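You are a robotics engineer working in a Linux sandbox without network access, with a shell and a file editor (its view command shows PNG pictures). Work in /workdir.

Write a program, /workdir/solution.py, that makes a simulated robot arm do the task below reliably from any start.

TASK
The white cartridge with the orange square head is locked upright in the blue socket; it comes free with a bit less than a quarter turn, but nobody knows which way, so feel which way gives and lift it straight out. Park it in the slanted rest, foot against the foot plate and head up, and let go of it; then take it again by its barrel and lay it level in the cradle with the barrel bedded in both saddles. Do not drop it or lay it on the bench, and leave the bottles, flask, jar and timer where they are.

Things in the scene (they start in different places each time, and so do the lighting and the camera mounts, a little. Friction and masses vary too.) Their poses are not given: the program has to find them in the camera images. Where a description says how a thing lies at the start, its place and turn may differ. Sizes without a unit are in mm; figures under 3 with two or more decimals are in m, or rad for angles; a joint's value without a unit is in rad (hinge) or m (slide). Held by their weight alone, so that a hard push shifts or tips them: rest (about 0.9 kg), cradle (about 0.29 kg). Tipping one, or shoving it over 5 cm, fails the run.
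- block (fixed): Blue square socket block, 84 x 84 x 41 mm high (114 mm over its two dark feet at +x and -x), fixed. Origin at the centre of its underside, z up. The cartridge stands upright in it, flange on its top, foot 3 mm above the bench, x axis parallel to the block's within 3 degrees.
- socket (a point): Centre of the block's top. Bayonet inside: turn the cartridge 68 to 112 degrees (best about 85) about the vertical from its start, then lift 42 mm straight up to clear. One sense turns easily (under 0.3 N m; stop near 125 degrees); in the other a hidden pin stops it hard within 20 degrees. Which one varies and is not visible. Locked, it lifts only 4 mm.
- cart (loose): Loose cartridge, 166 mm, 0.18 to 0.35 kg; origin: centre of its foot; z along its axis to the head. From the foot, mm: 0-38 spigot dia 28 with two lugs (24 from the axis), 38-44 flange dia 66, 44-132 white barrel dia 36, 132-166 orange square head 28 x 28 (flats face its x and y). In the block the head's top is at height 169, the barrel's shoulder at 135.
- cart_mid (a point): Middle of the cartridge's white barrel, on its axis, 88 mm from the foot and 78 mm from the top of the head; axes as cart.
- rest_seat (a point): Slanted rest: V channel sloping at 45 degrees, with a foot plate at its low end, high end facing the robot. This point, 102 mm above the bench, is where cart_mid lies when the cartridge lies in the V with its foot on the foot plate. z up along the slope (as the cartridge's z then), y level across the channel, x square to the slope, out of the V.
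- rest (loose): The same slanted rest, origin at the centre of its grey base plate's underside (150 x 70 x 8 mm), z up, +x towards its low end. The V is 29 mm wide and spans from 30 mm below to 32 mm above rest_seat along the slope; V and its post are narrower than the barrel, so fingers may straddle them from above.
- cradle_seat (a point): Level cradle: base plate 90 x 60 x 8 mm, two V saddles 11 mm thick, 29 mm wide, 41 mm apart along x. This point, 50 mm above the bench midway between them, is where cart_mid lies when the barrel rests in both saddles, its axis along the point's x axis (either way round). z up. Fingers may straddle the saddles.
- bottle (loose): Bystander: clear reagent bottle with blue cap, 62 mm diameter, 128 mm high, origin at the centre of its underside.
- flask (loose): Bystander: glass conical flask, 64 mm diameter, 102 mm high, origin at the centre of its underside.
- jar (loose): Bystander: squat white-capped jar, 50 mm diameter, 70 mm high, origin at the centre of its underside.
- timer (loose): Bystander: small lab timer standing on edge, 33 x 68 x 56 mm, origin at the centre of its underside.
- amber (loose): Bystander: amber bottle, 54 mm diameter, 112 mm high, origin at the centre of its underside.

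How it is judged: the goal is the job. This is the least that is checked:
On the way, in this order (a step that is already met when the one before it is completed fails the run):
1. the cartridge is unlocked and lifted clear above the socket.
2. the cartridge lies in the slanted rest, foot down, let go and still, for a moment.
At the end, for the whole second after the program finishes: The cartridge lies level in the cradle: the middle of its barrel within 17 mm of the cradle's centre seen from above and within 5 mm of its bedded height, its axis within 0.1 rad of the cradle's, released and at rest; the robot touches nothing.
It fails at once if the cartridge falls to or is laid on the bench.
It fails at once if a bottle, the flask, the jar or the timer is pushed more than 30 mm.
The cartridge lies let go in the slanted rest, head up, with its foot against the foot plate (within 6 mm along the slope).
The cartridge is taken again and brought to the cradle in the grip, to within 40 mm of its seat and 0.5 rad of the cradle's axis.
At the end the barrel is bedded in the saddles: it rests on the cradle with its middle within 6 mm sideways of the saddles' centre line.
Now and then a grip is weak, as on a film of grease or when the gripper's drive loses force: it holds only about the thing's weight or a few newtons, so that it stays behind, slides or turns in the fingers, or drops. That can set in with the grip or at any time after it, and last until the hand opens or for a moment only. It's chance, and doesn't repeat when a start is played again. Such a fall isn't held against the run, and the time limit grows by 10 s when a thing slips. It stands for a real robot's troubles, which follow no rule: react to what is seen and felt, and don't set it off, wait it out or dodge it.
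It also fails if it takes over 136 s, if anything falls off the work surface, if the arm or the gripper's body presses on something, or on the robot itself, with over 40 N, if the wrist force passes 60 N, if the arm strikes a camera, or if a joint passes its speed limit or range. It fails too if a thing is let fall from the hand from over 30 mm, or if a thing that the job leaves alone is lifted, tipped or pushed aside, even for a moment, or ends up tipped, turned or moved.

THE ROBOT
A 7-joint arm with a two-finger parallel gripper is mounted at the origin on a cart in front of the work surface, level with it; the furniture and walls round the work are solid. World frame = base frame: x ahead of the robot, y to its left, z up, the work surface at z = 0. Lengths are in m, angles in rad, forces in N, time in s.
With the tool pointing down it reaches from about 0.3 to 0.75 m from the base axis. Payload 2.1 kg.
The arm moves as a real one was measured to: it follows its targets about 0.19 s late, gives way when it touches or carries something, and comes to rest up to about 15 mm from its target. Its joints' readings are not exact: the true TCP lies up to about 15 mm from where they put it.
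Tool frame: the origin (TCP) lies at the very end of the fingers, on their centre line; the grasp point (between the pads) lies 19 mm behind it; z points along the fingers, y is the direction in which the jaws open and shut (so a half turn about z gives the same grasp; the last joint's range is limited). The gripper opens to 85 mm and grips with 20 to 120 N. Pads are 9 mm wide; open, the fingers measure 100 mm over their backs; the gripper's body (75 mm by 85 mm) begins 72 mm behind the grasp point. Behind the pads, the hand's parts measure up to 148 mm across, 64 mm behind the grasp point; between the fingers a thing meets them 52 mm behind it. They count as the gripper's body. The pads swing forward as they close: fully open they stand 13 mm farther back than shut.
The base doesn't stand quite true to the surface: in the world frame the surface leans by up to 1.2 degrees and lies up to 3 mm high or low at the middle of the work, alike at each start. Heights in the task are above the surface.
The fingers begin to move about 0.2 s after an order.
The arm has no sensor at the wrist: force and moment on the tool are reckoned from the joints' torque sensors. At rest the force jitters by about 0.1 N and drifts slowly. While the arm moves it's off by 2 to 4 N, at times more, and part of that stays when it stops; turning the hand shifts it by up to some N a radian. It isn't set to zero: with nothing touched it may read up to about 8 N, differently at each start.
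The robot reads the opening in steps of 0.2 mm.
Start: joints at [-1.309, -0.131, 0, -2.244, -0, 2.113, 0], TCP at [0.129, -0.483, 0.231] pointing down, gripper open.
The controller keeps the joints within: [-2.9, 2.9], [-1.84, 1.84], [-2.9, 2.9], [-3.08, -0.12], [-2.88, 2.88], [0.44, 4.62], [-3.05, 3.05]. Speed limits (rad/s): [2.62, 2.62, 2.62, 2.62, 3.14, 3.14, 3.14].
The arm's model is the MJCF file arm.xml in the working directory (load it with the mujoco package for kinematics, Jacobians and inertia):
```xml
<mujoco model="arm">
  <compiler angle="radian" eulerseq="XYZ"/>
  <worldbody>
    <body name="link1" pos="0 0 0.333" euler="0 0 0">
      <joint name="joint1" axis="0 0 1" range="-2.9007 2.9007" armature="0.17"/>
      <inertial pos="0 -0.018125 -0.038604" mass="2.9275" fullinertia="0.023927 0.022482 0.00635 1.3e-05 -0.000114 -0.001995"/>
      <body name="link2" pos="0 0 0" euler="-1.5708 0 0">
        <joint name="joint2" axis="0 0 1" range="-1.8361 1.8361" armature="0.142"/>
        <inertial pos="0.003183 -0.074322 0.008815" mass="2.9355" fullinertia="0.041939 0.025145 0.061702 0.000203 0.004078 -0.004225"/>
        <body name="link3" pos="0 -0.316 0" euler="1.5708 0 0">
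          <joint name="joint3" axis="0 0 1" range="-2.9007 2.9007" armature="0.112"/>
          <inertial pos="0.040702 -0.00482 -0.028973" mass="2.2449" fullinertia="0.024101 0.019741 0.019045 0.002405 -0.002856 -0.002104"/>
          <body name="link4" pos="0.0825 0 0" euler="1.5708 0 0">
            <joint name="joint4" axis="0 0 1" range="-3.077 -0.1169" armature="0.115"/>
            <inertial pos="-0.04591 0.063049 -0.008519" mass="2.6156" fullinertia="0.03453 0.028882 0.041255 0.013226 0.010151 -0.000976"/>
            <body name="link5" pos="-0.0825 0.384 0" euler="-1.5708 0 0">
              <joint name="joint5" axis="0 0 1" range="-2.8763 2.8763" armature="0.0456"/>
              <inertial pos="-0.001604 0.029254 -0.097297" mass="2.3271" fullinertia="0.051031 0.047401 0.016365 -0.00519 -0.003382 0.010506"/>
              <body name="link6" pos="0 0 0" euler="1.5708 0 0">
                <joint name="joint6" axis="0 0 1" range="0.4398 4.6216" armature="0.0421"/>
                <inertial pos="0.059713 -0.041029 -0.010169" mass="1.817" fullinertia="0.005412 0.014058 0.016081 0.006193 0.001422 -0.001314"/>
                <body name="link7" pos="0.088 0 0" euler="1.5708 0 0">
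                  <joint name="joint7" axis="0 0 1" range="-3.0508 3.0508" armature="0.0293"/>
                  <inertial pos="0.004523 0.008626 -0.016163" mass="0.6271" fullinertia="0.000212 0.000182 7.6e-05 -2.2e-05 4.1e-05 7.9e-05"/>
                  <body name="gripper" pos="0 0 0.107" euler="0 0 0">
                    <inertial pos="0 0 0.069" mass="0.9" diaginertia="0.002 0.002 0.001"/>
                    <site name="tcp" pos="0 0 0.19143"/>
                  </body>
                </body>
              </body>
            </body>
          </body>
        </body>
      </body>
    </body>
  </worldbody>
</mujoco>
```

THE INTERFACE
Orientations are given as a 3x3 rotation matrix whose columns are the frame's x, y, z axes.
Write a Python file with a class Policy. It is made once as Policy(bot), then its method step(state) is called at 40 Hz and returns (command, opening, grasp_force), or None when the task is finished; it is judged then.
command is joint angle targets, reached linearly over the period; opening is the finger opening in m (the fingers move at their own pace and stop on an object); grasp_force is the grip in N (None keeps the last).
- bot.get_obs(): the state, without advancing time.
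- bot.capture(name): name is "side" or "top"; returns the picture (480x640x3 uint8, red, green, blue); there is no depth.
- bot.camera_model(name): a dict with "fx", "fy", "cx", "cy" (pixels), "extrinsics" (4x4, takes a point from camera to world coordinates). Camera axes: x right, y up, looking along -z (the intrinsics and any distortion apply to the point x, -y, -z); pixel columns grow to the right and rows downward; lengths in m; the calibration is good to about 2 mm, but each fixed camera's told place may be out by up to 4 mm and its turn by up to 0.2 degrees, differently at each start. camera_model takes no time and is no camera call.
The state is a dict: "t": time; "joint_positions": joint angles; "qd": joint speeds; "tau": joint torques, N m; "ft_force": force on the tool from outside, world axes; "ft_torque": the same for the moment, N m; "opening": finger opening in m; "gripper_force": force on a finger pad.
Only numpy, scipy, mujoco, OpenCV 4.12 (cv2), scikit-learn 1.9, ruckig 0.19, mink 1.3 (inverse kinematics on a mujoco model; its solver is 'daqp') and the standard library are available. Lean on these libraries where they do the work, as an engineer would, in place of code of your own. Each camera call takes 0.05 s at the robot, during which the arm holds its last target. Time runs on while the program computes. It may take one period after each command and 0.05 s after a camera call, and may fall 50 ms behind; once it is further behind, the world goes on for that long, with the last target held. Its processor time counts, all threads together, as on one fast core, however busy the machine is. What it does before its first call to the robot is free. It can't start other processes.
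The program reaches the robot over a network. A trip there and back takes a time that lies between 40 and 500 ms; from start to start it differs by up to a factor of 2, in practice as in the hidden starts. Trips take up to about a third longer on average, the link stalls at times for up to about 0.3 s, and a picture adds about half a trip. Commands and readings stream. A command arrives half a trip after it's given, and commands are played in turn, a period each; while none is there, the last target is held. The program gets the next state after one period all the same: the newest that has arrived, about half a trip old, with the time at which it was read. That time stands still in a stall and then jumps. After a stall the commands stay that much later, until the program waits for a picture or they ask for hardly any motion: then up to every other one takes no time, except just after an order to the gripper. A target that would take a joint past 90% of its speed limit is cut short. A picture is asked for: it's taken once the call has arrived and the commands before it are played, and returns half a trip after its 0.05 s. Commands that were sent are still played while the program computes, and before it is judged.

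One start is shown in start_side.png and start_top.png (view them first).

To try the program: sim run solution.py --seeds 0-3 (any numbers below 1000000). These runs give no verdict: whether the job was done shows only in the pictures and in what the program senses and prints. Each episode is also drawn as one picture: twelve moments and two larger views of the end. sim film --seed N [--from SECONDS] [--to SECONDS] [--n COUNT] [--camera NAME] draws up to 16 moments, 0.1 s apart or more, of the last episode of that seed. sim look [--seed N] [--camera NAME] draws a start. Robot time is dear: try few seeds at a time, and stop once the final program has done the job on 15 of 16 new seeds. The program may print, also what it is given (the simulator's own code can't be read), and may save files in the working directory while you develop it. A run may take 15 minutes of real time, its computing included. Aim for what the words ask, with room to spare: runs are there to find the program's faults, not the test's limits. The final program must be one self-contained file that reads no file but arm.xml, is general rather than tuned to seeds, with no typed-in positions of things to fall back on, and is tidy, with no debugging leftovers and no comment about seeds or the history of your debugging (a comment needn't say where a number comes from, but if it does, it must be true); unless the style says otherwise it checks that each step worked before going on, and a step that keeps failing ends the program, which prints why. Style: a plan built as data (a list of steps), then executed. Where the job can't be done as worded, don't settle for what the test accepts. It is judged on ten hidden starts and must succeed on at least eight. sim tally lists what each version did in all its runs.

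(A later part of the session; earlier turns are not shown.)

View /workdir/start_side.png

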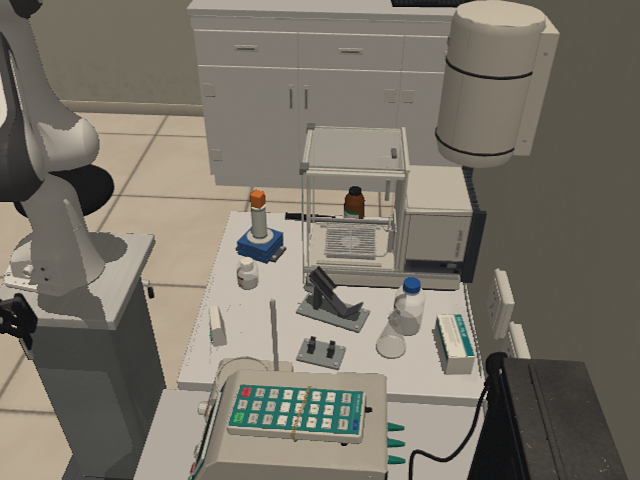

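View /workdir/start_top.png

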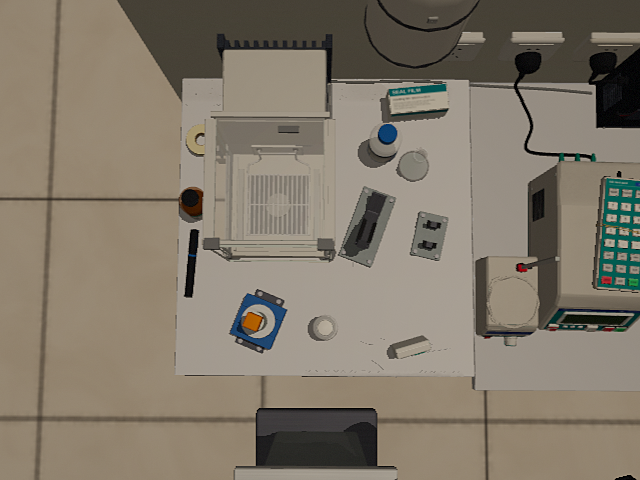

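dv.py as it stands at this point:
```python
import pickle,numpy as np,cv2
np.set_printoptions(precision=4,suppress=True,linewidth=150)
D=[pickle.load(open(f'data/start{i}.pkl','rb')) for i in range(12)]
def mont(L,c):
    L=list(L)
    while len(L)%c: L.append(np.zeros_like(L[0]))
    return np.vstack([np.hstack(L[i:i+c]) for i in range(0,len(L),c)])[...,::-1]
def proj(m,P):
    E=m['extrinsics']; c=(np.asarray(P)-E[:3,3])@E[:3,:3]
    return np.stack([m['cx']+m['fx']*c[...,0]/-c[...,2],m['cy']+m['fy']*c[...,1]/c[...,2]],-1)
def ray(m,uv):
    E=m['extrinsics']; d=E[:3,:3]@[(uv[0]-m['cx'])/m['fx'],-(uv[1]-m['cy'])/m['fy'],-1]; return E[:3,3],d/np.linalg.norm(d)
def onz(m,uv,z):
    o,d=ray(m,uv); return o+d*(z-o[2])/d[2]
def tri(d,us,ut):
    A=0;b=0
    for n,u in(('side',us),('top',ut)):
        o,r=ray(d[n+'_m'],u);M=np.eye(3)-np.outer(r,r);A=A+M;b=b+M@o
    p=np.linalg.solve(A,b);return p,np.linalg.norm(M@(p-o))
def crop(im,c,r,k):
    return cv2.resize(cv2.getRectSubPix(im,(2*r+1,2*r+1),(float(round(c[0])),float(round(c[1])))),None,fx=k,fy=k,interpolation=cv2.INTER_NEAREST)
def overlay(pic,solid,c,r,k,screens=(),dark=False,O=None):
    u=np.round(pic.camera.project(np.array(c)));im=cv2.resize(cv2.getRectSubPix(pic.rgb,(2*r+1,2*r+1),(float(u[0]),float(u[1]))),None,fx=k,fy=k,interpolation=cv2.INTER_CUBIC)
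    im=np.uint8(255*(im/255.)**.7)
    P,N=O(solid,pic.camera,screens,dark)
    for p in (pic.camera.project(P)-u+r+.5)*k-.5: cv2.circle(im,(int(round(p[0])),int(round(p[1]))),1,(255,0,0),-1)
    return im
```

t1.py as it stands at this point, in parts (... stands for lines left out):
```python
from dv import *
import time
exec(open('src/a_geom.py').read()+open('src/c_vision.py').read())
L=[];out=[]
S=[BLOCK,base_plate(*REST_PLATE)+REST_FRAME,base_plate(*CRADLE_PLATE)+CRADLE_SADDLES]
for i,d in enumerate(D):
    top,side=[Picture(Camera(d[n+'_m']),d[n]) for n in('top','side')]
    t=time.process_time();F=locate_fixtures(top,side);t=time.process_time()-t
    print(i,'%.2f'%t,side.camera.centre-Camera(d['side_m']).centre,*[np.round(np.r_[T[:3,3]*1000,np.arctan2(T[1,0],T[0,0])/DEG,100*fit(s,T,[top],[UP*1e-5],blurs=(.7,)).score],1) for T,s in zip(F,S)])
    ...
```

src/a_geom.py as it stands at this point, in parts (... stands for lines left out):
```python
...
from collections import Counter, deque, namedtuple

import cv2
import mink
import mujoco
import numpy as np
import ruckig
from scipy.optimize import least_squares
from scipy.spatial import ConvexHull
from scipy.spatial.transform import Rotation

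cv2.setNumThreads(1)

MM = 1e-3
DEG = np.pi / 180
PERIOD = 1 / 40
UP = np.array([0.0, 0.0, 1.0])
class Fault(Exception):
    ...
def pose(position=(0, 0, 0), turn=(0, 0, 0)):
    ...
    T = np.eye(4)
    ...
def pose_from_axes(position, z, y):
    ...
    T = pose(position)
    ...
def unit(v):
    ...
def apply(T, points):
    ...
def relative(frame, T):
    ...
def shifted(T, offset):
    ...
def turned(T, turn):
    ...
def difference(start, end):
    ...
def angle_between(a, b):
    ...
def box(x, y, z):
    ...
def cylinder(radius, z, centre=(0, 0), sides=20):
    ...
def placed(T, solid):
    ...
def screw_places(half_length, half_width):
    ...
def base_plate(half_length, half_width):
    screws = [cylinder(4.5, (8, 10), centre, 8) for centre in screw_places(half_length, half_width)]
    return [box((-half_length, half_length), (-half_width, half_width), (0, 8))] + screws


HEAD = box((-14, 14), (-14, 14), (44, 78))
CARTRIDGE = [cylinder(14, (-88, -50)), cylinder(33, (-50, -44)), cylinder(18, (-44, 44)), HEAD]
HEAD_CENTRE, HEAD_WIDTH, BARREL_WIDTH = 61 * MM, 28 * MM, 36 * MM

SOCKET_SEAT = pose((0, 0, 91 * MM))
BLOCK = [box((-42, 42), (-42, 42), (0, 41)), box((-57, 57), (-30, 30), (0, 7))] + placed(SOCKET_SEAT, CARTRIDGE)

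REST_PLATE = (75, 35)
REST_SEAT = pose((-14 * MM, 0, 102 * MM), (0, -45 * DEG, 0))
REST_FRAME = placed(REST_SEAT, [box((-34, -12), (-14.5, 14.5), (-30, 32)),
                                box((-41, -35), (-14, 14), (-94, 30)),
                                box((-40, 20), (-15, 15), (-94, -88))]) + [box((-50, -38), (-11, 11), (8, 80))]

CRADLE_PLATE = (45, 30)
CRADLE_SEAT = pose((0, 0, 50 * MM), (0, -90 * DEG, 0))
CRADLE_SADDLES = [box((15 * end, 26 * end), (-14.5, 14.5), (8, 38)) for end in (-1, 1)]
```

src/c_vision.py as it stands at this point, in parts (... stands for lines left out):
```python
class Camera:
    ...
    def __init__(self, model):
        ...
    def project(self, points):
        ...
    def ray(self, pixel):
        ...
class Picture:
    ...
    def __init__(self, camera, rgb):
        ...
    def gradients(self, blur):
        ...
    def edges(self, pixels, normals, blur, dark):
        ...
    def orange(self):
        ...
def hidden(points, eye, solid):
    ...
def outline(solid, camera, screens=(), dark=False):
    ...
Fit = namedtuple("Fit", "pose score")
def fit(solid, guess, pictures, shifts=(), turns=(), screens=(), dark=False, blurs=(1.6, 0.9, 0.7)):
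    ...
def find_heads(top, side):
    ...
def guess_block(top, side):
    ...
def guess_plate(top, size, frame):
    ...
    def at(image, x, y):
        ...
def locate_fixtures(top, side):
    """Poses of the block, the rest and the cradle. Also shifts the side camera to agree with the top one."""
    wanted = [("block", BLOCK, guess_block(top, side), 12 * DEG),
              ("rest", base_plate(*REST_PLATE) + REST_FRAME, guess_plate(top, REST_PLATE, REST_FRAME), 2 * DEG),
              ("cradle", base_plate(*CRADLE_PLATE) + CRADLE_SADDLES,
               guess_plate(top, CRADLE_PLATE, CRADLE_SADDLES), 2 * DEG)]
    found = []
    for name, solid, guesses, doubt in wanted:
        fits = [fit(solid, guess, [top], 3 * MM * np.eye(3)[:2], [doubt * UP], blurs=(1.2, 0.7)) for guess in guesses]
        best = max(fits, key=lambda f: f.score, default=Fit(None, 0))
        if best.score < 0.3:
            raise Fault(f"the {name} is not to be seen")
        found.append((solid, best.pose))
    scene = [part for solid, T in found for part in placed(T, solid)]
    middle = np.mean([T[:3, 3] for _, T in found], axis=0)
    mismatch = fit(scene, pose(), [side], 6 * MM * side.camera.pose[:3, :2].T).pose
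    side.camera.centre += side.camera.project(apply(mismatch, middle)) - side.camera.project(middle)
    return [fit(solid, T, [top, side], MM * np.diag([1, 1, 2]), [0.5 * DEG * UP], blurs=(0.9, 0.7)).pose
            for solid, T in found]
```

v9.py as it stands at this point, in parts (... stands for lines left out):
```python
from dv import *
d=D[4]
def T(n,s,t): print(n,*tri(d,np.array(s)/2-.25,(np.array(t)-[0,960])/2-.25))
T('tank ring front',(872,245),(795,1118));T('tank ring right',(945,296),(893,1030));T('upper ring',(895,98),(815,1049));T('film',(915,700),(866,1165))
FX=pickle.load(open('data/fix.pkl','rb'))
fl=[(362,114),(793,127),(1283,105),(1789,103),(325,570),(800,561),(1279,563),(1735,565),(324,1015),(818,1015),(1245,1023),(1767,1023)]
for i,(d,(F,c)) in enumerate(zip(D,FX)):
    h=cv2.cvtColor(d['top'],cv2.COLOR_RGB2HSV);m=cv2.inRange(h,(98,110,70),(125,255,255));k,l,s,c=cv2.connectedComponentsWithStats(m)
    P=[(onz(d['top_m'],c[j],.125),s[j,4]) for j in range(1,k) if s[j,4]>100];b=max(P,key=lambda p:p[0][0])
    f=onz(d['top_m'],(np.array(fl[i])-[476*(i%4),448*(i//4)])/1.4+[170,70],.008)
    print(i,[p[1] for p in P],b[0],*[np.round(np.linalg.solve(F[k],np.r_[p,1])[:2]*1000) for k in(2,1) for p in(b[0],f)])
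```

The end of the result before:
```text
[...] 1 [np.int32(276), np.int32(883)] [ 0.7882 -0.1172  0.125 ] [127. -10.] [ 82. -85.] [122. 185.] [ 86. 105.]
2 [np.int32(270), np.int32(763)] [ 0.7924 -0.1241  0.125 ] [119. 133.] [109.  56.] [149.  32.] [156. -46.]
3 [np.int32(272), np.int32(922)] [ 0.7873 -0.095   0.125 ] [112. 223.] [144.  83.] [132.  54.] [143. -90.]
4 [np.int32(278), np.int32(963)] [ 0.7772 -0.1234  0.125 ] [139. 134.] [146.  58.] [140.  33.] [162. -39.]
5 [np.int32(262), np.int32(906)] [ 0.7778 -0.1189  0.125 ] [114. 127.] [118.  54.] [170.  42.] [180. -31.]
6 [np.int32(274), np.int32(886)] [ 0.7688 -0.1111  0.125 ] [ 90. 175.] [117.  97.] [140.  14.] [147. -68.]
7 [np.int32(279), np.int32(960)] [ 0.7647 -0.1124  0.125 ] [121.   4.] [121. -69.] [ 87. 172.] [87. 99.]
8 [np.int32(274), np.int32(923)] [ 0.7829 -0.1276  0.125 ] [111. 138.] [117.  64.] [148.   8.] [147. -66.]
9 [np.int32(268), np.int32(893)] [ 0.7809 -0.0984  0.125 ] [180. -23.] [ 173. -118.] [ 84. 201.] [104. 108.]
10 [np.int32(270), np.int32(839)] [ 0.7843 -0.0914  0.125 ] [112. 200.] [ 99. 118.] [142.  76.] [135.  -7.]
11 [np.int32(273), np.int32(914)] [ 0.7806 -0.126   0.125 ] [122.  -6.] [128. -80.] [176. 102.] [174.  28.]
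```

```bash
cd /workdir; python - <<'E'
s=open('src/a_geom.py').read()
s=s[:s.index('REST_PLATE = ')].replace("from scipy.optimize import least_squares\n","")
s+='''REST_PLATE = (75, 35)
REST_SEAT = pose((-8.5 * MM, 0, 102 * MM), (0, -45 * DEG, 0))
REST_FRAME = placed(REST_SEAT, [box((-30, -15), (-14.5, 14.5), (-30, 32)),
                                box((-39, -35), (-15, 15), (-90, 25)),
                                box((-39, 9), (-15, 15), (-94, -88))]) + [box((-43, -32), (-13, 13), (8, 75))]
REST = base_plate(*REST_PLATE) + REST_FRAME

CRADLE_PLATE = (45, 30)
CRADLE_SEAT = pose((0, 0, 50 * MM), (0, -90 * DEG, 0))
CRADLE_SADDLES = [box((15 * end, 26 * end), (-13, 13), (8, 36)) for end in (-1, 1)]
CRADLE = base_plate(*CRADLE_PLATE) + CRADLE_SADDLES

BOTTLE_RADIUS, BOTTLE_HEIGHT = 31 * MM, 128 * MM

# The arm's last link with the lug on its side, in the tool frame.
WRIST = [cylinder(45, (-350, -186))] + placed(pose(turn=45 * DEG * UP), [box((0, 90), (-28, 28), (-240, -205))])


def finger_swing(opening):
    """Angle by which a finger's links have swung in from fully open."""
    return np.arctan2(37.6, 43) - np.arcsin((opening / MM / 2 - 5.1) / 57.1)


def tip_setback(opening):
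    """How far, in mm, the fingertips stand behind the TCP."""
    swing = finger_swing(opening)
    return 56.9 - 37.6 * np.sin(swing) - 43 * np.cos(swing)


def hand_body(opening):
    """The black parts of the hand in the tool frame. Pivots are given as y + iz."""
    def link(a, b, radius, half_width):
        ends = [cylinder(radius, (-half_width, half_width), (c.real, c.imag), 8) for c in (a, b)]
        return np.vstack(ends)[:, [2, 0, 1]]

    swing, y, z = np.exp(1j * finger_swing(opening)), opening / MM / 2, -tip_setback(opening)
    outer, inner = 30.6 - 125j, 12.7 - 118.5j
    knuckle, reach = outer + swing * (31.5 - 4.1j), swing * (37.6 + 43j)
    finger = [link(outer, knuckle, 6, 6), link(knuckle, outer + reach, 6, 12),
              link(inner, inner + reach, 5, 14), link(outer + reach, inner + reach, 6, 9),
              np.vstack([box((-9, 9), (y + 7, y + 15), (z - 60,)), box((-5, 5), (y + 7, y + 13), (z - 23,))])]
    palm = np.vstack([box((-11, 11), (-40, 40), (-143, -135)), box((-21, 21), (-23, 23), (-143, -103))])
    return [cylinder(37.5, (-191, -143)), palm] + finger + [part * (1, -1, 1) for part in finger]


def hand_pads(opening):
    y, z = opening / MM / 2, -tip_setback(opening)
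    return [box((-4.5, 4.5), (side * y, side * (y + 7)), (z - 50, z)) for side in (-1, 1)]

'''
open('src/a_geom.py','w').write(s)
v=open('src/c_vision.py').read()
v=v.replace('base_plate(*REST_PLATE) + REST_FRAME,','REST,').replace('base_plate(*CRADLE_PLATE) + CRADLE_SADDLES,\n               ','CRADLE, ')
v+='''
def locate_bottles(top, block):
    """Places on the bench of what shows a round blue cap."""
    blue = cv2.inRange(cv2.cvtColor(top.rgb, cv2.COLOR_RGB2HSV), (98, 100, 60), (125, 255, 255))
    _, _, stats, centres = cv2.connectedComponentsWithStats(blue)
    places = []
    for (_, _, width, height, area), centre in zip(stats[1:], centres[1:]):
        ray = top.camera.ray(centre)
        place = (top.camera.position + ray * (BOTTLE_HEIGHT - top.camera.position[2]) / ray[2]) * (1, 1, 0)
        if 150 < area < 450 and area > 0.6 * width * height and np.linalg.norm(place - block[:3, 3]) > 80 * MM:
            places.append(place)
    return places


def head_agreement(cart, pictures, screens):
    """Share of the cartridge's head, as far as it should be in view, that is orange in the pictures."""
    inside = apply(cart, box((-11, -4, 4, 11), (-11, -4, 4, 11), (48, 57, 66, 75)))
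    hits = []
    for picture in pictures:
        in_view = ~hidden(inside, picture.camera.position, placed(cart, CARTRIDGE[:-1]) + screens)
        columns, rows = np.clip(np.round(picture.camera.project(inside[in_view])), 0, (639, 479)).astype(int).T
        hits += list(picture.orange()[rows, columns] > 0)
    return (sum(hits) + 4) / (len(hits) + 4)


def locate_cartridge(guesses, pictures, screens, shift, turn):
    """Best fit of the cartridge from the guesses, or None if it isn't there.

    Shift (mm) and turn (degrees) say how far a guess may be off along and about its own axes.
    """
    best = Fit(None, 0.25)
    for guess in guesses:
        axes = guess[:3, :3].T
        found = fit(CARTRIDGE, guess, pictures, MM * np.diag(shift) @ axes, DEG * np.diag(turn) @ axes, screens)
        score = found.score * min(1, head_agreement(found.pose, pictures, screens) / 0.7)
        if score > best.score:
            best = Fit(found.pose, score)
    return best.pose


def likeliest(guesses, pictures, screens, count):
    """Those few of many cartridge poses whose outlines agree best with the pictures."""
    def agreement(cart):
        seen = [np.zeros(30)]
        for picture in pictures:
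            points, normals = outline(placed(cart, CARTRIDGE), picture.camera, screens)
            if len(points):
                seen.append(picture.edges(picture.camera.project(points)[None], normals, 2.5, False)[0])
        return np.concatenate(seen).mean()

    return sorted(guesses, key=agreement, reverse=True)[:count]


def search_cartridge(top, side):
    """The pose of a cartridge that may lie anywhere in view, or None."""
    headings = [(bearing, slope) for slope in (-35, -14, 0, 14, 28, 45, 65, 88)
                for bearing in np.linspace(0, 360, 1 + int(26 * np.cos(slope * DEG)), endpoint=False)]
    axes = Rotation.from_euler("ZY", headings, degrees=True).apply((-1, 0, 0))
    for head in find_heads(top, side)[:2]:
        guesses = [pose_from_axes(head - HEAD_CENTRE * axis, axis, np.cross(UP, axis)) for axis in axes]
        guesses = [T for T in guesses if apply(T, np.vstack(CARTRIDGE))[:, 2].min() > -20 * MM]
        cart = locate_cartridge(likeliest(guesses, [top, side], [], 4), [top, side], [], (6, 6, 3), (5, 5, 25))
        if cart is not None:
            return cart
    return None

'''
open('src/c_vision.py','w').write(v)
E
cat > src/d_arm.py <<'E'

# ---------------------------------------------------------------- kinematics

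class Kinematics:
    """The arm's model, corrected by a Kalman filter for the errors of its joint readings.

    The filter's state is an offset for each joint and a shift of the tool that may wander as the arm moves.
    """

    LIMITS = np.array([(-2.8, 2.8), (-1.74, 1.74), (-2.8, 2.8), (-3.0, -0.5), (-2.7, 2.7), (0.55, 4.5), (-2.9, 2.9)]).T
    # Balls (x, y, z, radius) that cover the wrist and the forearm.
    BALLS = {"link7": [(0, 0, 0.075, 0.045), (0.045, 0.045, 0.075, 0.028), (0, 0, 0.02, 0.048), (0, 0, -0.02, 0.048)],
             "link6": [(0, 0, 0, 0.055)],
             "link5": [(0, 0.07, 0, 0.055), (0, 0.08, -0.1, 0.04), (0, 0, -0.22, 0.06)]}

    def __init__(self):
        self.model = mujoco.MjModel.from_xml_path("arm.xml")
        self.configuration = mink.Configuration(self.model)
        self.tool_task = mink.FrameTask("tcp", "site", position_cost=1.0, orientation_cost=0.3)
        self.posture_task = mink.PostureTask(self.model, cost=[0, 0, 0.01, 0, 0.007, 0, 0])
        self.posture_task.set_target(np.zeros(7))
        self.limits = [mink.ConfigurationLimit(self.model)]
        self.error = np.zeros(10)
        self.covariance = np.diag(np.r_[[0.007] * 7, [4 * MM] * 3] ** 2)

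    def tool(self, q):
        self.configuration.update(q + self.error[:7])
        T = self.configuration.get_transform_frame_to_world("tcp", "site").as_matrix()
        T[:3, 3] += self.error[7:]
        return T

    def jacobian(self, q, point):
        """Jacobian, 6 x 7 in world axes, of a point given in the tool frame."""
        place, J = apply(self.tool(q), point) - self.error[7:], np.zeros((6, 7))
        mujoco.mj_jac(self.model, self.configuration.data, J[:3], J[3:], place, self.model.body("gripper").id)
        return J

    def balls(self, q):
        self.tool(q)
        bodies = {name: self.configuration.data.body(name) for name in self.BALLS}
        return np.array([[*(body.xpos + body.xmat.reshape(3, 3) @ ball[:3] + self.error[7:]), ball[3]]
                         for name, body in bodies.items() for ball in self.BALLS[name]])

    def nearby(self, T, q, rounds=12, damping=1e-4, tidy=False):
        """Joint angles near q for a tool pose; if tidy, with the elbow and the forearm little twisted."""
        self.configuration.update(q + self.error[:7])
        self.tool_task.set_target(mink.SE3.from_matrix(shifted(T, -self.error[7:])))
        tasks = [self.tool_task, self.posture_task] if tidy else [self.tool_task]
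        for _ in range(rounds):
            step = mink.solve_ik(self.configuration, tasks, 1.0, "daqp", damping=damping, limits=self.limits)
            self.configuration.integrate_inplace(step, min(1, 0.5 / (np.abs(step).max() + 1e-9)))
            if np.abs(step).max() < 1e-3:
                break
        return self.configuration.q - self.error[:7]

    def solve(self, T):
        """Joint angles with a natural posture for a tool pose, or None if it is out of reach."""
        bearing = np.arctan2(T[1, 3], T[0, 3])
        lean = np.arctan2(T[:2, 2] @ unit(T[:2, 3]), -T[2, 2])
        q = np.array([bearing, 0.1, 0, -2.3, 0, 2.4 + lean, 0])
        spin = relative(self.tool(q), T)
        q[6] = np.clip(np.arctan2(spin[1, 0] - spin[0, 1], spin[0, 0] + spin[1, 1]), -2.8, 2.8)
        q = self.nearby(T, self.nearby(T, q, 25, tidy=True))
        shift, turn = difference(self.tool(q), T)
        exact = np.linalg.norm(shift) < MM and np.linalg.norm(turn) < DEG
        return q if exact and np.all((self.LIMITS[0] < q) & (q < self.LIMITS[1])) else None

    def correct(self, q, point, seen, directions):
        """Take in that a point of the tool was seen at a place, as far as the given directions go."""
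        H = directions @ np.hstack([self.jacobian(q, point)[:3], np.eye(3)])
        gain = self.covariance @ H.T @ np.linalg.inv(H @ self.covariance @ H.T + (0.7 * MM) ** 2 * np.eye(len(H)))
        self.error = self.error + gain @ directions @ (seen - apply(self.tool(q), point))
        self.covariance -= gain @ H @ self.covariance

    def age(self):
        self.covariance[7:, 7:] += MM ** 2 * np.eye(3)


# ---------------------------------------------------------------- clearance

class Workspace:
    """Boxes that the arm keeps clear of, and the choice of postures and routes among them."""

    # The cell's built-in furniture as (lowest corner, highest corner).
    FURNITURE = {"bench": ((0.32, -1.0, -0.5), (0.95, 0.3, 0.0)),
                 "balance cabinet": ((0.547, -0.027, 0), (0.95, 0.19, 0.322)),
                 "wall tank": ((0.785, -0.21, 0.42), (0.95, -0.05, 0.7)),
                 "stirrer's rod": ((0.525, -0.39, 0), (0.55, -0.37, 0.3)),
                 "stirrer": ((0.37, -0.44, 0), (0.56, -0.32, 0.07)),
                 "keypad instrument": ((0.42, -0.7, 0), (0.73, -0.42, 0.22))}
    MARGIN = 20 * MM

    def __init__(self, kinematics):
        self.kinematics = kinematics
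        self.boxes = {name: (pose(), *np.array(corners)) for name, corners in self.FURNITURE.items()}

    def put(self, name, T, low, high):
        """Add or move a box whose corners are given in mm in the frame T."""
        self.boxes[name] = (np.linalg.inv(T), MM * np.array(low), MM * np.array(high))

    def distance(self, points, radii=0.0):
        nearest = np.inf
        for inverse, low, high in self.boxes.values():
            local = apply(inverse, points)
            beyond = np.maximum(low - local, local - high)
            gaps = np.linalg.norm(np.maximum(beyond, 0), axis=1) + np.minimum(beyond.max(1), 0) - radii
            nearest = min(nearest, gaps.min())
        return nearest

    def clearance(self, q, shape):
        """Least distance from any box of the arm and of the points that move with the tool."""
        balls = self.kinematics.balls(q)
        return min(self.distance(balls[:, :3], balls[:, 3]), self.distance(apply(self.kinematics.tool(q), shape)))

    def choose(self, options, opening):
        """The best of some (cost, tool pose) options for a grip or a release, and its joint angles.

        Each mm of margin that is lacking adds 1 to the cost; twisted joints add to it too.
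        """
        shape = np.vstack(hand_body(opening))

        def crowding(clearance):
            return max(0, self.MARGIN - clearance) / MM

        ranked = sorted(((cost + crowding(self.distance(apply(T, shape))), cost, T) for cost, T in options),
                        key=lambda option: option[0])
        best, least = None, np.inf
        for bound, cost, T in ranked[:40]:
            if bound >= least:
                break
            q = self.kinematics.solve(T)
            if q is None:
                continue
            clearance = self.clearance(q, shape)
            cost += crowding(clearance) + 0.5 * np.sum(q[[2, 4, 6]] ** 2)
            if clearance > 0 and cost < least:
                best, least = (T, q), cost
        if best is None:
            raise Fault("the hand has no room or no reach there")
        return best

    def route(self, start, goal, shape):
        """Waypoints from start to goal: up above the things on the bench, round the furniture, and down."""
        kin = self.kinematics

        def raised(q):
            T = kin.tool(q)
            rise = max(0, BOTTLE_HEIGHT + 15 * MM - apply(T, shape)[:, 2].min())
            return kin.nearby(shifted(T, rise * UP), q, 4, 3e-3)

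        first, last = raised(start), raised(goal)
        middle = (first + last) / 2
        enough = min(self.MARGIN, *(self.clearance(q, shape) - 2 * MM for q in (first, last)))
        best, widest = None, 0.0
        for detour in ((0, 0, 0), (-30, -30, 20), (-60, -60, 20), (-100, -20, 20), (-100, -100, 40), (-150, -60, 80),
                       (0, -80, 40), (-60, 60, 80), (-50, 0, 200)):
            via = kin.nearby(shifted(kin.tool(middle), MM * np.array(detour)), middle, 4, 1e-2)
            bulge = [(1 - s) * first + s * last + 4 * s * (1 - s) * (via - middle) for s in np.linspace(0, 1, 25)]
            clearance = min(self.clearance(q, shape) for q in bulge)
            if clearance > widest:
                best, widest = bulge, clearance
            if clearance >= enough:
                break
        if best is None:
            raise Fault("there is no clear way for the arm")
        return np.array([start, *best, goal])


# ---------------------------------------------------------------- motion

def progress(duration, ramp):
    """Jerk-limited values from 0 to 1, one per period, for a move that takes `duration` at full speed."""
    motion, trajectory = ruckig.InputParameter(1), ruckig.Trajectory(1)
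    speed = 1 / max(duration, 1e-3)
    motion.current_position, motion.target_position = [0.0], [1.0]
    motion.max_velocity, motion.max_acceleration, motion.max_jerk = [speed], [speed / ramp], [4 * speed / ramp ** 2]
    ruckig.Ruckig(1).calculate(motion, trajectory)
    count = int(trajectory.duration / PERIOD) + 1
    return [trajectory.at_time(trajectory.duration * (i + 1) / count)[0][0] for i in range(count)]


class Arm:
    """Motions of the arm and the gripper, as generators that yield once per period.

    The arm is a soft spring about its target, with dry friction in the joints. The target that is sent is
    therefore set off from the wanted joint angles `q` by as much as it takes to overcome friction and load.
    """

    JOINT_STIFFNESS = np.diag([40.0, 30, 50, 25, 35, 25, 10])
    FLANGE_STIFFNESS = np.diag([400.0, 400, 400, 15, 15, 15])
    FLANGE = (0, 0, -0.19143)
    FRICTION = np.array([0.70, 1.0, 0.54, 0.85, 1.15, 0.57, 0.35])
    IMBALANCE = np.array([-0.11, -0.5, 0.08, 0.25, -0.03, 0.16, 0.06])
    GRIP_FORCE = 90.0

    def __init__(self, kinematics, state):
        self.kinematics, self.state = kinematics, state
        self.recent = deque([state], maxlen=6)
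        self.q = np.array(state["joint_positions"])
        self.opening = state["opening"]
        self.heading = np.zeros(7)       # the way each joint is being moved, -1 to 1
        self.trim = np.zeros(7)          # torque found to be lacking where the arm now is
        self.torque = np.zeros(7)
        self.weight, self.weight_at = 0.0, np.zeros(3)
        self.grip_width = None           # the opening that the fingers keep while the grip is sound
        self.delay = 0.6                 # from a command until its effect shows in the state

    def sense(self, state):
        self.state = state
        if state["t"] > self.recent[-1]["t"]:
            self.recent.append(state)

    def stiffness(self):
        J = self.kinematics.jacobian(self.q, self.FLANGE)
        return self.JOINT_STIFFNESS + J.T @ self.FLANGE_STIFFNESS @ J

    def command(self):
        load = self.weight * self.kinematics.jacobian(self.q, self.weight_at)[2]
        self.torque += 0.3 * (self.FRICTION * self.heading + self.IMBALANCE + self.trim + load - self.torque)
        target = self.q + np.linalg.solve(self.stiffness(), self.torque)
        low, high = Kinematics.LIMITS
        return np.clip(target, low - 0.05, high + 0.05), self.opening, self.GRIP_FORCE

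    def tool(self):
        return self.kinematics.tool(self.state["joint_positions"])

    def wrench(self):
        return np.mean([np.r_[s["ft_force"], s["ft_torque"]] for s in list(self.recent)[-3:]], axis=0)

    def check_grip(self):
        if self.grip_width is not None and abs(self.state["opening"] - self.grip_width) > 3 * MM:
            raise Fault("the cartridge slipped in the fingers")

    def pause(self, seconds):
        for _ in range(round(seconds / PERIOD)):
            yield

    def come_to_rest(self):
        """Wait until the commands given so far have had their effect."""
        start = self.state["t"]
        while self.state["t"] < start + self.delay + 1.0:
            yield
            sway = np.ptp([s["joint_positions"] for s in self.recent], axis=0).max()
            if self.state["t"] > start + self.delay and sway < 1e-3:
                return

    def relax(self):
        """Stop pushing: want the arm to be where it is."""
        start, self.heading, self.trim = self.q, np.zeros(7), np.zeros(7)
        change = self.state["joint_positions"] - start
        for s in progress(np.abs(change).max(), 0.1):
            self.q = start + s * change
            yield

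    def follow(self, path, max_force, until=None):
        """Play joint angles, watching the force and the grip. Returns whether `until` cut the move short."""
        free = self.wrench()[:3]
        for q in path:
            self.check_grip()
            if np.linalg.norm(self.wrench()[:3] - free) > max_force:
                raise Fault("the hand met an unexpected force")
            if until and until():
                return True
            self.heading = np.clip(self.heading + (q - self.q) / 4e-4, -1, 1)
            self.q = q
            yield
        return False

    def travel(self, waypoints, speed):
        """Move through joint-space waypoints, rounding the corners. Speed is that of the big joints."""
        legs = np.linalg.norm(np.diff(waypoints, axis=0) * (1, 1, 1, 0.8, 0.55, 0.55, 0.5), axis=1) + 1e-6
        stations = np.append(0, np.cumsum(legs)) / legs.sum()
        along = np.pad(progress(legs.sum() / speed, 0.35), 11, mode="edge")
        path = [np.convolve(np.interp(along, stations, joint), np.ones(12) / 12, "valid") for joint in waypoints.T]
        self.trim = np.zeros(7)
        yield from self.follow(np.transpose(path), 25)

    def line(self, goal, speed=0.05, turn_speed=30 * DEG, max_force=15, until=None):
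        """Move the tool straight to a pose. Returns whether `until` cut the move short."""
        start = self.kinematics.tool(self.q)
        shift, turn = difference(start, goal)

        def path():
            for s in progress(max(np.linalg.norm(shift) / speed, np.linalg.norm(turn) / turn_speed), 0.25):
                step = self.kinematics.nearby(shifted(turned(start, s * turn), s * shift), self.q, 2, 1e-3) - self.q
                yield self.q + step * min(1, 1.3 * PERIOD / (np.abs(step).max() + 1e-9))

        return (yield from self.follow(path(), max_force, until))

    def settle(self, tolerance=1.2 * MM, tries=3):
        """Trim the torques until the tool, free of contact, stands where it is wanted."""
        yield from self.come_to_rest()
        for _ in range(tries):
            shift, turn = difference(self.tool(), self.kinematics.tool(self.q))
            if np.linalg.norm(shift) < tolerance and 0.1 * np.linalg.norm(turn) < tolerance:
                return
            lack = self.q - self.state["joint_positions"]
            self.trim = np.clip(self.trim + 0.7 * self.stiffness() @ lack, -1.5 * self.FRICTION, 1.5 * self.FRICTION)
            self.heading = np.where(np.abs(lack) > 1e-3, np.sign(lack), self.heading)
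            yield from self.come_to_rest()

    def fingers(self, opening):
        """Order an opening and wait until the fingers stand still."""
        self.opening, self.grip_width, start = opening, None, self.state["t"]
        while self.state["t"] < start + self.delay + 2.0:
            yield
            arrived = abs(self.state["opening"] - opening) < 2 * MM or (opening == 0 and self.state["gripper_force"] > 1)
            if arrived and np.ptp([s["opening"] for s in self.recent]) < 0.3 * MM:
                return

    def grip(self, width):
        """Close on a thing of the given width."""
        yield from self.fingers(0.0)
        if abs(self.state["opening"] - width) > 3 * MM:
            raise Fault(f"the fingers closed to {self.state['opening'] / MM:.0f} mm, not {width / MM:.0f} mm")
        self.grip_width = self.state["opening"]

E
cat > src/e_job.py <<'E'

# ---------------------------------------------------------------- the job

class Job:
    """What is known about the scene, and the actions that the plan is made of."""

    CART_WEIGHT = 2.6
    HEAD_GRIP = 50 * MM                  # from the middle of the barrel to the fingertips
    BARREL_GRIP = 13 * MM                # how far the fingertips reach past the barrel's axis
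    OPEN = 56 * MM
    UNLOCKED = 87 * DEG
    PAST_PIN = 26 * DEG
    HAND_MIDDLE = (0, 0, -90 * MM)
    # Where the cartridge waits before it is set down, in the frame of its seat.
    HOVER = {"rest": pose((36 * MM, 0, 14 * MM)), "cradle": pose((45 * MM, 0, 5 * MM))}

    def __init__(self, bot, kinematics, arm):
        self.bot, self.kinematics, self.arm = bot, kinematics, arm
        self.workspace = Workspace(kinematics)
        self.cameras = {name: Camera(bot.camera_model(name)) for name in ("top", "side")}
        self.lookout = arm.q.copy()
        self.seats = {}                  # cartridge poses in the socket, the rest and the cradle
        self.setback = 0.0               # of the cartridge in the cradle, towards its head
        self.cart = None                 # its pose when last seen or let go
        self.held = None                 # its pose in the tool frame while it is gripped
        self.twist = 0.0                 # how far it has been turned in the socket
        self.sense = 1                   # the way that it is thought to unlock
        self.in_socket, self.parked = True, False

    # ---- helpers

    def pictures(self, names=("top", "side")):
        """Take pictures once the arm has stopped."""
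        yield from self.arm.pause(0.4)
        return [Picture(self.cameras[name], self.capture(name)) for name in names]

    def capture(self, name):
        before = self.arm.state["t"]
        rgb = self.bot.capture(name)
        self.arm.sense(self.bot.get_obs())
        self.arm.delay += 0.3 * (np.clip(self.arm.state["t"] - before, 0.35, 1.2) - self.arm.delay)
        return rgb

    def look(self):
        """Take pictures with the cameras that can see the hand, and calibrate the arm on them."""
        tool = self.kinematics.tool(self.arm.q)
        names = [name for name, camera in self.cameras.items()
                 if angle_between(-tool[:3, 2], camera.position - tool[:3, 3]) > 25 * DEG]
        pictures = yield from self.pictures(names if self.held is None or self.in_socket else self.cameras)
        self.kinematics.age()
        found = False
        for picture in pictures:
            if picture.camera in [self.cameras[name] for name in names]:
                tool = self.arm.tool()
                across = pose_from_axes((0, 0, 0), picture.camera.position - tool[:3, 3], (1, 0, 0))[:3, :2].T
                hand = fit(hand_body(self.arm.state["opening"]), tool, [picture], 8 * MM * across,
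                           screens=placed(tool, WRIST), dark=True, blurs=(1.6, 0.8))
                if hand.score > 0.35:
                    found = True
                    self.kinematics.correct(self.arm.state["joint_positions"], self.HAND_MIDDLE,
                                            apply(hand.pose, self.HAND_MIDDLE), across)
        if not found and self.held is None:
            raise Fault("the hand is not to be seen where it should be")
        return pictures

    def screens(self):
        opening = self.arm.state["opening"]
        return placed(self.arm.tool(), WRIST + hand_body(opening) + hand_pads(opening))

    def look_at_load(self):
        """Measure how the cartridge sits in the hand. Returns how far its foot is from where it was expected."""
        pictures = yield from self.look()
        self.arm.check_grip()
        tool, screens = self.arm.tool(), self.screens()
        expected = tool @ self.held
        pads = pose((0, 0, -self.BARREL_GRIP))
        slipped = [tool @ pads @ pose(turn=(0, angle * DEG, 0)) @ relative(pads, self.held) @ pose((0, 0, slide * MM))
                   for angle in range(-56, 57, 8) for slide in (0, -10, -20)]
        guesses = [expected] + likeliest(slipped, pictures, [], 1)
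        cart = locate_cartridge(guesses, pictures, screens, (4, 0.7, 4), (3, 3, 15) if len(pictures) > 1 else (1, 3, 3))
        if cart is None:
            raise Fault("the cartridge is not to be seen in the hand")
        self.hold(cart)
        return np.linalg.norm(apply(cart, FOOT) - apply(expected, FOOT))

    def hold(self, cart):
        """Note the pose of the gripped cartridge, with its y axis taken along the jaws."""
        tool = self.arm.tool()
        self.held = relative(tool, pose_from_axes(cart[:3, 3], cart[:3, 2], tool[:3, 1]))
        self.arm.weight_at = self.held[:3, 3]

    def tool_for(self, cart):
        """The tool pose nearest to the present one that gives the held cartridge a place and an axis."""
        now = self.kinematics.tool(self.arm.q) @ self.held
        return pose_from_axes(cart[:3, 3], cart[:3, 2], now[:3, 1]) @ np.linalg.inv(self.held)

    def go(self, q):
        """Travel to joint angles by a clear route."""
        opening = max(self.arm.opening, self.arm.state["opening"])
        load = [] if self.held is None else placed(self.held, CARTRIDGE)
        route = self.workspace.route(self.arm.q, q, np.vstack(hand_body(opening) + hand_pads(opening) + load))
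        yield from self.arm.travel(route, 0.7 if load else 0.9)

    def take(self, options, standoff, width):
        """Grip the cartridge at the best of the tool poses, coming in along the fingers."""
        grip, q = self.workspace.choose(options, self.OPEN)
        before = grip @ pose((0, 0, -standoff))
        self.arm.opening = self.OPEN
        yield from self.go(self.kinematics.nearby(before, q))
        yield from self.look()
        yield from self.arm.line(grip @ pose((0, 0, -0.7 * standoff)))
        yield from self.arm.line(grip)
        yield from self.arm.settle()
        yield from self.arm.grip(width)
        self.hold(self.cart)

    def misfit(self, place):
        """Offset (mm) of the cartridge in the frame of a seat, and the angle between their axes."""
        offset = relative(self.seats[place], self.cart)
        return offset[:3, 3] / MM, angle_between(offset[:3, 2], UP)

    def lies_in(self, place):
        (out, aside, along), angle = self.misfit(place)
        if place == "socket":
            return np.hypot(out, aside) < 8 and abs(along) < 8 and angle < 8 * DEG
        along_ok = -5 < along < 3.5 if place == "rest" else abs(along + self.setback / MM) < 15
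        return along_ok and abs(out) < 4 and abs(aside) < 4 and angle < 4.5 * DEG

    # ---- steps

    def survey(self):
        """Find the fixtures and the bottle while the arm is out of view."""
        top, side = yield from self.pictures()
        block, rest, cradle = locate_fixtures(top, side)
        self.workspace.put("block", block, (-57, -42, 0), (57, 42, 41))
        self.setback = 6 * MM
        for index, bottle in enumerate(locate_bottles(top, block)):
            self.workspace.put(f"bottle {index}", pose(bottle), (-28, -28, 0), (28, 28, 128))
            ahead, aside, _ = relative(cradle, pose(bottle))[:3, 3]
            if ahead > 0 and abs(aside) < BOTTLE_RADIUS + 20 * MM:
                gap = ahead - BOTTLE_RADIUS + FOOT[2]
                self.setback = np.clip(14 * MM - gap, self.setback, 11 * MM)
        self.seats = {"socket": block @ SOCKET_SEAT, "rest": rest @ REST_SEAT,
                      "cradle": cradle @ CRADLE_SEAT @ pose((0, 0, self.setback))}
        self.cart = self.seats["socket"]

    def show_hand(self):
        """Hold the hand, tilted, where both cameras see it: between the block and the rest, on the near side."""
        socket, rest = self.seats["socket"][:3, 3], self.seats["rest"][:3, 3]
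        place = (socket[0] + 30 * MM, (socket[1] + 2 * rest[1]) / 3, 0.19)
        options = [(0, pose_from_axes(place, (0.55, 0, -0.83), (0, -1, 0)))]
        self.arm.opening = self.OPEN
        yield from self.go(self.workspace.choose(options, self.OPEN)[1])
        yield from self.look()

    def take_head(self):
        """Grip the head from above, by the flats that keep the open hand clearest."""
        above = self.cart @ pose((0, 0, self.HEAD_GRIP), (np.pi, 0, 0))
        grips = [above @ pose(turn=quarter * 90 * DEG * UP) for quarter in range(4)]
        tool = self.kinematics.tool(self.arm.q)
        yield from self.arm.line(shifted(tool, max(0, above[2, 3] + 65 * MM - tool[2, 3]) * UP), 0.12)
        yield from self.take([(10 * abs(grip[0, 1]), grip) for grip in grips], 60 * MM, HEAD_WIDTH)

    def unlock(self):
        """Feel for the way that gives, and turn the cartridge that way."""
        arm = self.arm
        untwisted = turned(arm.tool(), -self.twist * UP)
        planned = turned(self.kinematics.tool(arm.q), -self.twist * UP)

        def turn(goal, speed, max_torque):
            """Turn to a twist, unless the cartridge resists; returns whether it gave."""
            way = np.sign(goal - self.twist)

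            def resists():
                self.twist = difference(untwisted, arm.tool())[1][2]
                return way * (free - arm.wrench()[5]) > max_torque

            if not (yield from arm.line(turned(planned, goal * UP), turn_speed=speed, until=resists)):
                yield from arm.come_to_rest()
                arm.check_grip()
                if not resists():
                    return True
            yield from arm.relax()
            return False

        free = arm.wrench()[5]
        for _ in range(2):
            if self.sense * self.twist < 0:
                yield from turn(0, 35 * DEG, 1.5)
            if self.sense * self.twist > self.PAST_PIN or (yield from turn(self.sense * self.PAST_PIN, 9 * DEG, 0.7)):
                break
            self.sense = -self.sense
        else:
            raise Fault("the cartridge turns neither way")
        yield from turn(self.sense * self.UNLOCKED, 35 * DEG, 1.2)
        if abs(self.sense * self.twist - self.UNLOCKED) > 10 * DEG:
            raise Fault(f"the cartridge stopped turning at {self.twist / DEG:.0f} degrees")

    def lift_out(self):
        """Lift straight up, checking while the spigot is still in the socket that the cartridge comes along."""
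        start = self.kinematics.tool(self.arm.q)
        self.arm.weight = self.CART_WEIGHT
        yield from self.arm.line(shifted(start, 22 * MM * UP), 0.025)
        expected = self.held[2, 3]
        yield from self.look_at_load()
        if self.held[2, 3] - expected > 6 * MM or self.arm.tool()[2, 3] < start[2, 3] + 12 * MM:
            raise Fault("the cartridge stayed behind")
        yield from self.arm.line(shifted(start, 70 * MM * UP), 0.05)
        self.in_socket = False

    def carry(self, place):
        """Bring the cartridge over a seat, rolled about its axis so that the hand has room, and line it up."""
        seat = self.seats[place]
        by_head = abs(self.held[2, 2]) > 0.9 and self.arm.grip_width < (HEAD_WIDTH + BARREL_WIDTH) / 2
        options = []
        for roll in range(0, 360, 15 if by_head else 5):
            tool = seat @ pose(turn=roll * DEG * UP) @ np.linalg.inv(self.held)
            local = relative(seat, tool)
            slant = np.arcsin(min(1, abs(local[0, 1]))) / DEG
            if by_head:
                options.append(((90 - slant) / 10, tool))
            elif local[0, 2] < 0 and slant < (16 if place == "rest" else 46):
                options.append((slant / 3, tool))
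        tool, q = self.workspace.choose(options, self.arm.grip_width + 12 * MM)
        yield from self.go(self.kinematics.nearby(seat @ self.HOVER[place] @ relative(seat, tool), q))
        for _ in range(3):
            moved = yield from self.look_at_load()
            yield from self.arm.line(self.tool_for(seat @ self.HOVER[place]))
            if moved < 6 * MM:
                return
        raise Fault("the cartridge keeps moving in the fingers")

    def set_down(self, place, stops):
        """Lower the cartridge through stops (mm out of and along the seat); the last ones press it in lightly."""
        seat = self.seats[place]
        free, *touching = [self.tool_for(seat @ pose((out * MM, 0, along * MM))) for out, along in stops]
        yield from self.arm.line(free, 0.04, max_force=10)
        yield from self.arm.settle()
        for tool in touching:
            yield from self.arm.line(tool, 0.015, max_force=10)
        self.arm.weight = 0.0
        yield from self.arm.come_to_rest()
        self.cart = self.arm.tool() @ self.held
        if np.linalg.norm(self.misfit(place)[0]) > 8:
            raise Fault(f"the cartridge does not go down into the {place}")

    def let_go(self):
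        """Open the fingers a little and draw them back."""
        yield from self.arm.relax()
        self.held, self.arm.weight = None, 0.0
        yield from self.arm.fingers(max(self.arm.state["opening"], HEAD_WIDTH) + 14 * MM)
        yield from self.arm.line(self.kinematics.tool(self.arm.q) @ pose((0, 0, -60 * MM)), 0.07)

    def check_lies_in(self, place):
        """See that the cartridge, let go, lies properly in its seat."""
        pictures = yield from self.pictures()
        cart = locate_cartridge([self.seats[place], self.cart], pictures, self.screens(), (3, 3, 4), (2, 2, 25))
        if cart is None:
            raise Fault(f"the cartridge is not to be seen in the {place}")
        self.cart = cart
        if not self.lies_in(place):
            raise Fault(f"the cartridge lies badly in the {place}, off by {np.round(self.misfit(place)[0])} mm")
        self.parked = True

    def take_barrel(self):
        """Grip the barrel where the fingers will come between the saddles, the hand leaning towards the head."""
        axis = self.cart[:3, 2]
        frame = pose_from_axes(self.cart[:3, 3] - (self.setback - 3 * MM) * axis, axis, np.cross(axis, UP))
        rolls = (-10, -5, 0, 5, 10) if self.lies_in("rest") else (-30, -15, 0, 15, 30)
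        options = [(abs(angle - 50) / 3 + abs(roll) / 2,
                    frame @ pose(turn=roll * DEG * UP) @ pose(turn=(0, (180 + angle) * DEG, 0))
                    @ pose((0, 0, self.BARREL_GRIP), flip * UP))
                   for angle in (45, 50, 60, 75, 90) for roll in rolls for flip in (0, np.pi)]
        yield from self.take(options, 60 * MM, BARREL_WIDTH)

    def lift_off(self):
        """Raise the cartridge off what it lies on, and check that it came along."""
        rise = 40 * MM * UP
        if self.lies_in("rest"):
            rise = self.seats["rest"][:3, :3] @ self.HOVER["rest"][:3, 3]
        self.arm.weight = self.CART_WEIGHT
        yield from self.arm.line(shifted(self.kinematics.tool(self.arm.q), rise), 0.04)
        yield from self.look_at_load()

    def recover(self):
        raise Fault("no recovery")
        yield


Step = namedtuple("Step", "name action arguments", defaults=[()])

PLAN = [
    Step("survey the bench", Job.survey),
    Step("calibrate the hand", Job.show_hand),
    Step("take the head", Job.take_head),
    Step("unlock", Job.unlock),
    Step("lift out of the socket", Job.lift_out),
    Step("carry to the rest", Job.carry, ("rest",)),
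    Step("set down in the rest", Job.set_down, ("rest", [(8, 6), (3, -2), (-1, -2)])),
    Step("let go in the rest", Job.let_go),
    Step("check the rest", Job.check_lies_in, ("rest",)),
    Step("take the barrel", Job.take_barrel),
    Step("lift by the barrel", Job.lift_off),
    Step("carry to the cradle", Job.carry, ("cradle",)),
    Step("set down in the cradle", Job.set_down, ("cradle", [(14, 0), (-1, 0)])),
    Step("let go in the cradle", Job.let_go),
    Step("check the cradle", Job.check_lies_in, ("cradle",)),
]
MAX_FAULTS = 3


def execute(plan, job):
    """Run the steps in turn; after a fault, go on from the step that the job's recovery names."""
    names, faults, index = [step.name for step in plan], Counter(), 0
    while index < len(plan):
        step = plan[index]
        try:
            yield from step.action(job, *step.arguments)
            index += 1
        except Fault as fault:
            print(f"{job.arm.state['t']:.1f} s, {step.name}: {fault}")
            faults[step.name] += 1
            try:
                if faults[step.name] >= MAX_FAULTS:
                    raise Fault(f"'{step.name}' keeps failing")
                index = names.index((yield from job.recover()))
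            except Fault as reason:
                print(f"giving up: {reason}")
                return
    print("done: the cartridge lies in the cradle")


class Policy:
    def __init__(self, bot):
        kinematics = Kinematics()
        self.arm = Arm(kinematics, bot.get_obs())
        self.run = execute(PLAN, Job(bot, kinematics, self.arm))

    def step(self, state):
        self.arm.sense(state)
        try:
            next(self.run)
        except StopIteration:
            return None
        return self.arm.command()
E
sed -i 's/^HEAD_CENTRE, HEAD_WIDTH/FOOT = (0, 0, -88 * MM)\nHEAD_CENTRE, HEAD_WIDTH/' src/a_geom.py
cat > devtail.py <<'E'


# ================= development instrumentation
import pickle, traceback
np.set_printoptions(precision=1, suppress=True, linewidth=170)
DBG = dict(log=[], pics=[], fits=[], steps=[], txt=[])
_print = print
def note(*a): DBG['txt'].append('%6.1f ' % DBG['job'].arm.state['t'] + ' '.join(str(x) for x in a))
def print(*a): note('>>>', *a); _print(*a)
_fit = fit
def fit(solid, guess, pictures, *a, **k):
    f = _fit(solid, guess, pictures, *a, **k)
    if k.get('dark') or solid is CARTRIDGE:
        s, t = difference(guess, f.pose)
        note('   fit', 'hand' if k.get('dark') else 'cart', len(pictures), s / MM, t / DEG, '%.2f' % f.score)
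    return f
_lc = locate_cartridge
def locate_cartridge(g, pictures, screens, *a):
    T = _lc(g, pictures, screens, *a)
    if T is not None: note('   head agreement %.2f' % head_agreement(T, pictures, screens))
    DBG['fits'].append((DBG['job'].arm.state['t'], g, T, [(dict(p.camera.__dict__), p.rgb) for p in pictures], screens, a)); return T
def _wrap(cls, name, after):
    f = getattr(cls, name)
    def g(s, *a, **k):
        r = f(s, *a, **k); after(s, r, *a); return r
    setattr(cls, name, g)
_wrap(Job, '__init__', lambda s, r, *a: DBG.update(job=s))
_wrap(Job, 'capture', lambda s, r, n: DBG['pics'].append((s.arm.state, n, r, s.arm.tool())))
_wrap(Workspace, 'choose', lambda s, r, o, w: note('   choose', ' '.join('%.2f' % x for x in r[1]), 'z', r[0][:3, 2] * 100, 'clear %.0f' % (s.clearance(r[1], np.vstack(hand_body(w))) / MM)))
_wrap(Workspace, 'route', lambda s, r, a, b, sh: note('   route clear %.0f' % (min(s.clearance(q, sh) for q in r) / MM)))
_ctr = Arm.come_to_rest
def _c(s):
    yield from _ctr(s)
    a, b = difference(s.kinematics.tool(s.q), s.tool()); note('   at rest', a / MM, b / DEG, 'W', s.wrench())
Arm.come_to_rest = _c
def _step(st):
    def act(job, *a):
        note('STEP', st.name); DBG['steps'].append((job.arm.state['t'], st.name))
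        r = yield from st.action(job, *a)
        if job.held is not None: note('   held', job.held[:3, 3] / MM, job.held[:3, 2] * 100, 'open %.1f' % (job.arm.state['opening'] / MM), 'F %.0f' % job.arm.state['gripper_force'], 'twist %.0f' % (job.twist / DEG))
        if st.name[:3] in ('set', 'che'):
            m = job.misfit(a[0]); (print if st.name[0] == 'c' else note)('   misfit', a[0], m[0], '%.1f deg' % (m[1] / DEG), 'setback %.0f' % (job.setback / MM))
        return r
    return st._replace(action=act)
PLAN[:] = [_step(s) for s in PLAN]
_P = Policy
class Policy(_P):
    def step(s, state):
        try: r = _P.step(s, state)
        except Exception: print(traceback.format_exc()); r = None
        if r is not None and state['t'] < 135 + 10 * any('>>>' in x and ' s, ' in x for x in DBG['txt']): DBG['log'].append((state, s.arm.q, r[0])); return r
        j = DBG.pop('job'); DBG['seats'] = j.seats; DBG['cams'] = {n: dict(c.__dict__) for n, c in j.cameras.items()}; k = '%.5f' % j.cameras['top'].position[0]
        pickle.dump(DBG, open('data/r_%s.pkl' % k[2:], 'wb')); open('data/r_%s.txt' % k[2:], 'w').write('\n'.join(DBG['txt']) + '\n'); _print('key', k[2:])
E
cat > mk.sh <<'E'
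cat src/[a-e]_*.py > solution.py; cat solution.py devtail.py > dev.py
E
sh mk.sh
cat > t4.py <<'E'
# offline planning check with an ideal arm
from dv import *
import time,sys
exec(open('solution.py').read())
np.set_printoptions(precision=2)
FX=pickle.load(open('data/fix.pkl','rb'))
for i,d in enumerate(D):
    class Bot:
        def camera_model(s,n): return d[n+'_m']
        def capture(s,n): return d[n]
        def get_obs(s): return st
    st=dict(d['st']);kin=Kinematics();arm=Arm(kin,st);job=Job(Bot(),kin,arm)
    locate_fixtures=lambda *a:FX[i][0]
    def nop(*a,**k):
        yield
        return 0
    job.look=nop;job.look_at_load=nop;print('seed',i);W=.028
    for step in PLAN:
        if step.name.startswith('check'): job.cart=job.seats[step.arguments[0]];job.parked=True;W=.036;continue
        t0=st['t'];cl=1;v=0;cpu=0;g=step.action(job,*step.arguments)
        while 1:
            c=time.process_time()
            try: next(g)
            except StopIteration: break
            arm.command();cpu=max(cpu,time.process_time()-c)
            v=max(v,abs(arm.q-st['joint_positions']).max()*40)
            st={**st,'t':st['t']+PERIOD,'joint_positions':arm.q.copy(),'opening':max(W,arm.opening),'gripper_force':90};arm.sense(st)
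            if round(st['t']*40)%4==0: cl=min(cl,job.workspace.clearance(arm.q,np.vstack(hand_body(st['opening'])+(placed(job.held,CARTRIDGE) if 'carry' in step.name else []))))
        if cl<.018 or v>1.3 or i==0 or 'set' in step.name: print('  %-24s %.1fs clear %.0f v %.2f cpu %.2f'%(step.name,st['t']-t0,cl*1000,v,cpu),arm.q,arm.tool()[:3,2])
E
OMP_NUM_THREADS=1 python t4.py
```

```text
seed 0
  survey the bench         0.4s clear 235 v 0.00 cpu 0.00 [-1.31 -0.13  0.   -2.24 -0.    2.11  0.  ] [ 0. -0. -1.]
  calibrate the hand       2.5s clear 66 v 0.77 cpu 0.04 [ 0.06 -0.36 -0.19 -2.87  0.2   3.1  -0.34] [ 0.55 -0.   -0.83]
  take the head            4.7s clear 44 v 1.05 cpu 0.04 [ 0.28 -0.07 -0.   -2.42 -0.    2.36  0.77] [-0. -0. -1.]
  unlock                   6.3s clear 21 v 0.60 cpu 0.00 [ 0.33 -0.07 -0.05 -2.42 -0.    2.36 -0.75] [ 0. -0. -1.]
  lift out of the socket   2.5s clear 22 v 0.13 cpu 0.00 [ 0.33 -0.17 -0.05 -2.34 -0.01  2.17 -0.74] [ 0. -0. -1.]
  carry to the rest        4.2s clear -1 v 1.07 cpu 0.24 [-0.11  0.19 -0.08 -2.49  0.19  3.47  1.47] [ 0.68 -0.2  -0.71]
  set down in the rest     3.5s clear 58 v 0.11 cpu 0.00 [-0.15  0.26 -0.04 -2.53  0.14  3.58  1.52] [ 0.68 -0.2  -0.71]
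  let go in the rest       1.4s clear 60 v 0.25 cpu 0.00 [-0.09  0.05 -0.06 -2.68  0.24  3.52  1.44] [ 0.68 -0.2  -0.71]
  take the barrel          5.0s clear 23 v 0.89 cpu 0.07 [-0.24  0.63  0.   -1.54  0.    2.08  0.04] [-0.08  0.02 -1.  ]
  lift by the barrel       1.3s clear 32 v 0.12 cpu 0.00 [-0.24  0.64  0.   -1.43  0.    1.98  0.04] [-0.08  0.02 -1.  ]
  carry to the cradle      4.4s clear 31 v 0.57 cpu 0.06 [-0.95  0.44  0.39 -2.38 -0.53  3.46  0.05] [ 0.64 -0.08 -0.77]
  set down in the cradle   3.4s clear 31 v 0.15 cpu 0.00 [-0.82  0.56  0.27 -2.34 -0.45  3.55 -0.03] [ 0.64 -0.08 -0.77]
  let go in the cradle     1.4s clear 26 v 0.24 cpu 0.00 [-0.99  0.39  0.38 -2.48 -0.57  3.51  0.06] [ 0.64 -0.08 -0.77]
seed 1
  set down in the rest     3.5s clear 106 v 0.12 cpu 0.00 [-0.54  0.23  0.06 -2.59 -0.24  3.61 -1.48] [ 0.67 -0.22 -0.71]
  carry to the cradle      4.8s clear 15 v 0.56 cpu 0.29 [-1.18  0.79  0.78 -2.28 -0.82  3.48  0.58] [ 0.72  0.3  -0.63]
  set down in the cradle   3.4s clear 24 v 0.11 cpu 0.00 [-1.07  0.88  0.67 -2.22 -0.78  3.54  0.51] [ 0.72  0.3  -0.63]
seed 2
Traceback (most recent call last):
  File "/workdir/t4.py", line 23, in <module>
    try: next(g)
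         ~~~~^^^
  File "<string>", line 965, in carry
  File "<string>", line 841, in go
  File "<string>", line 588, in route
Fault: there is no clear way for the arm
```

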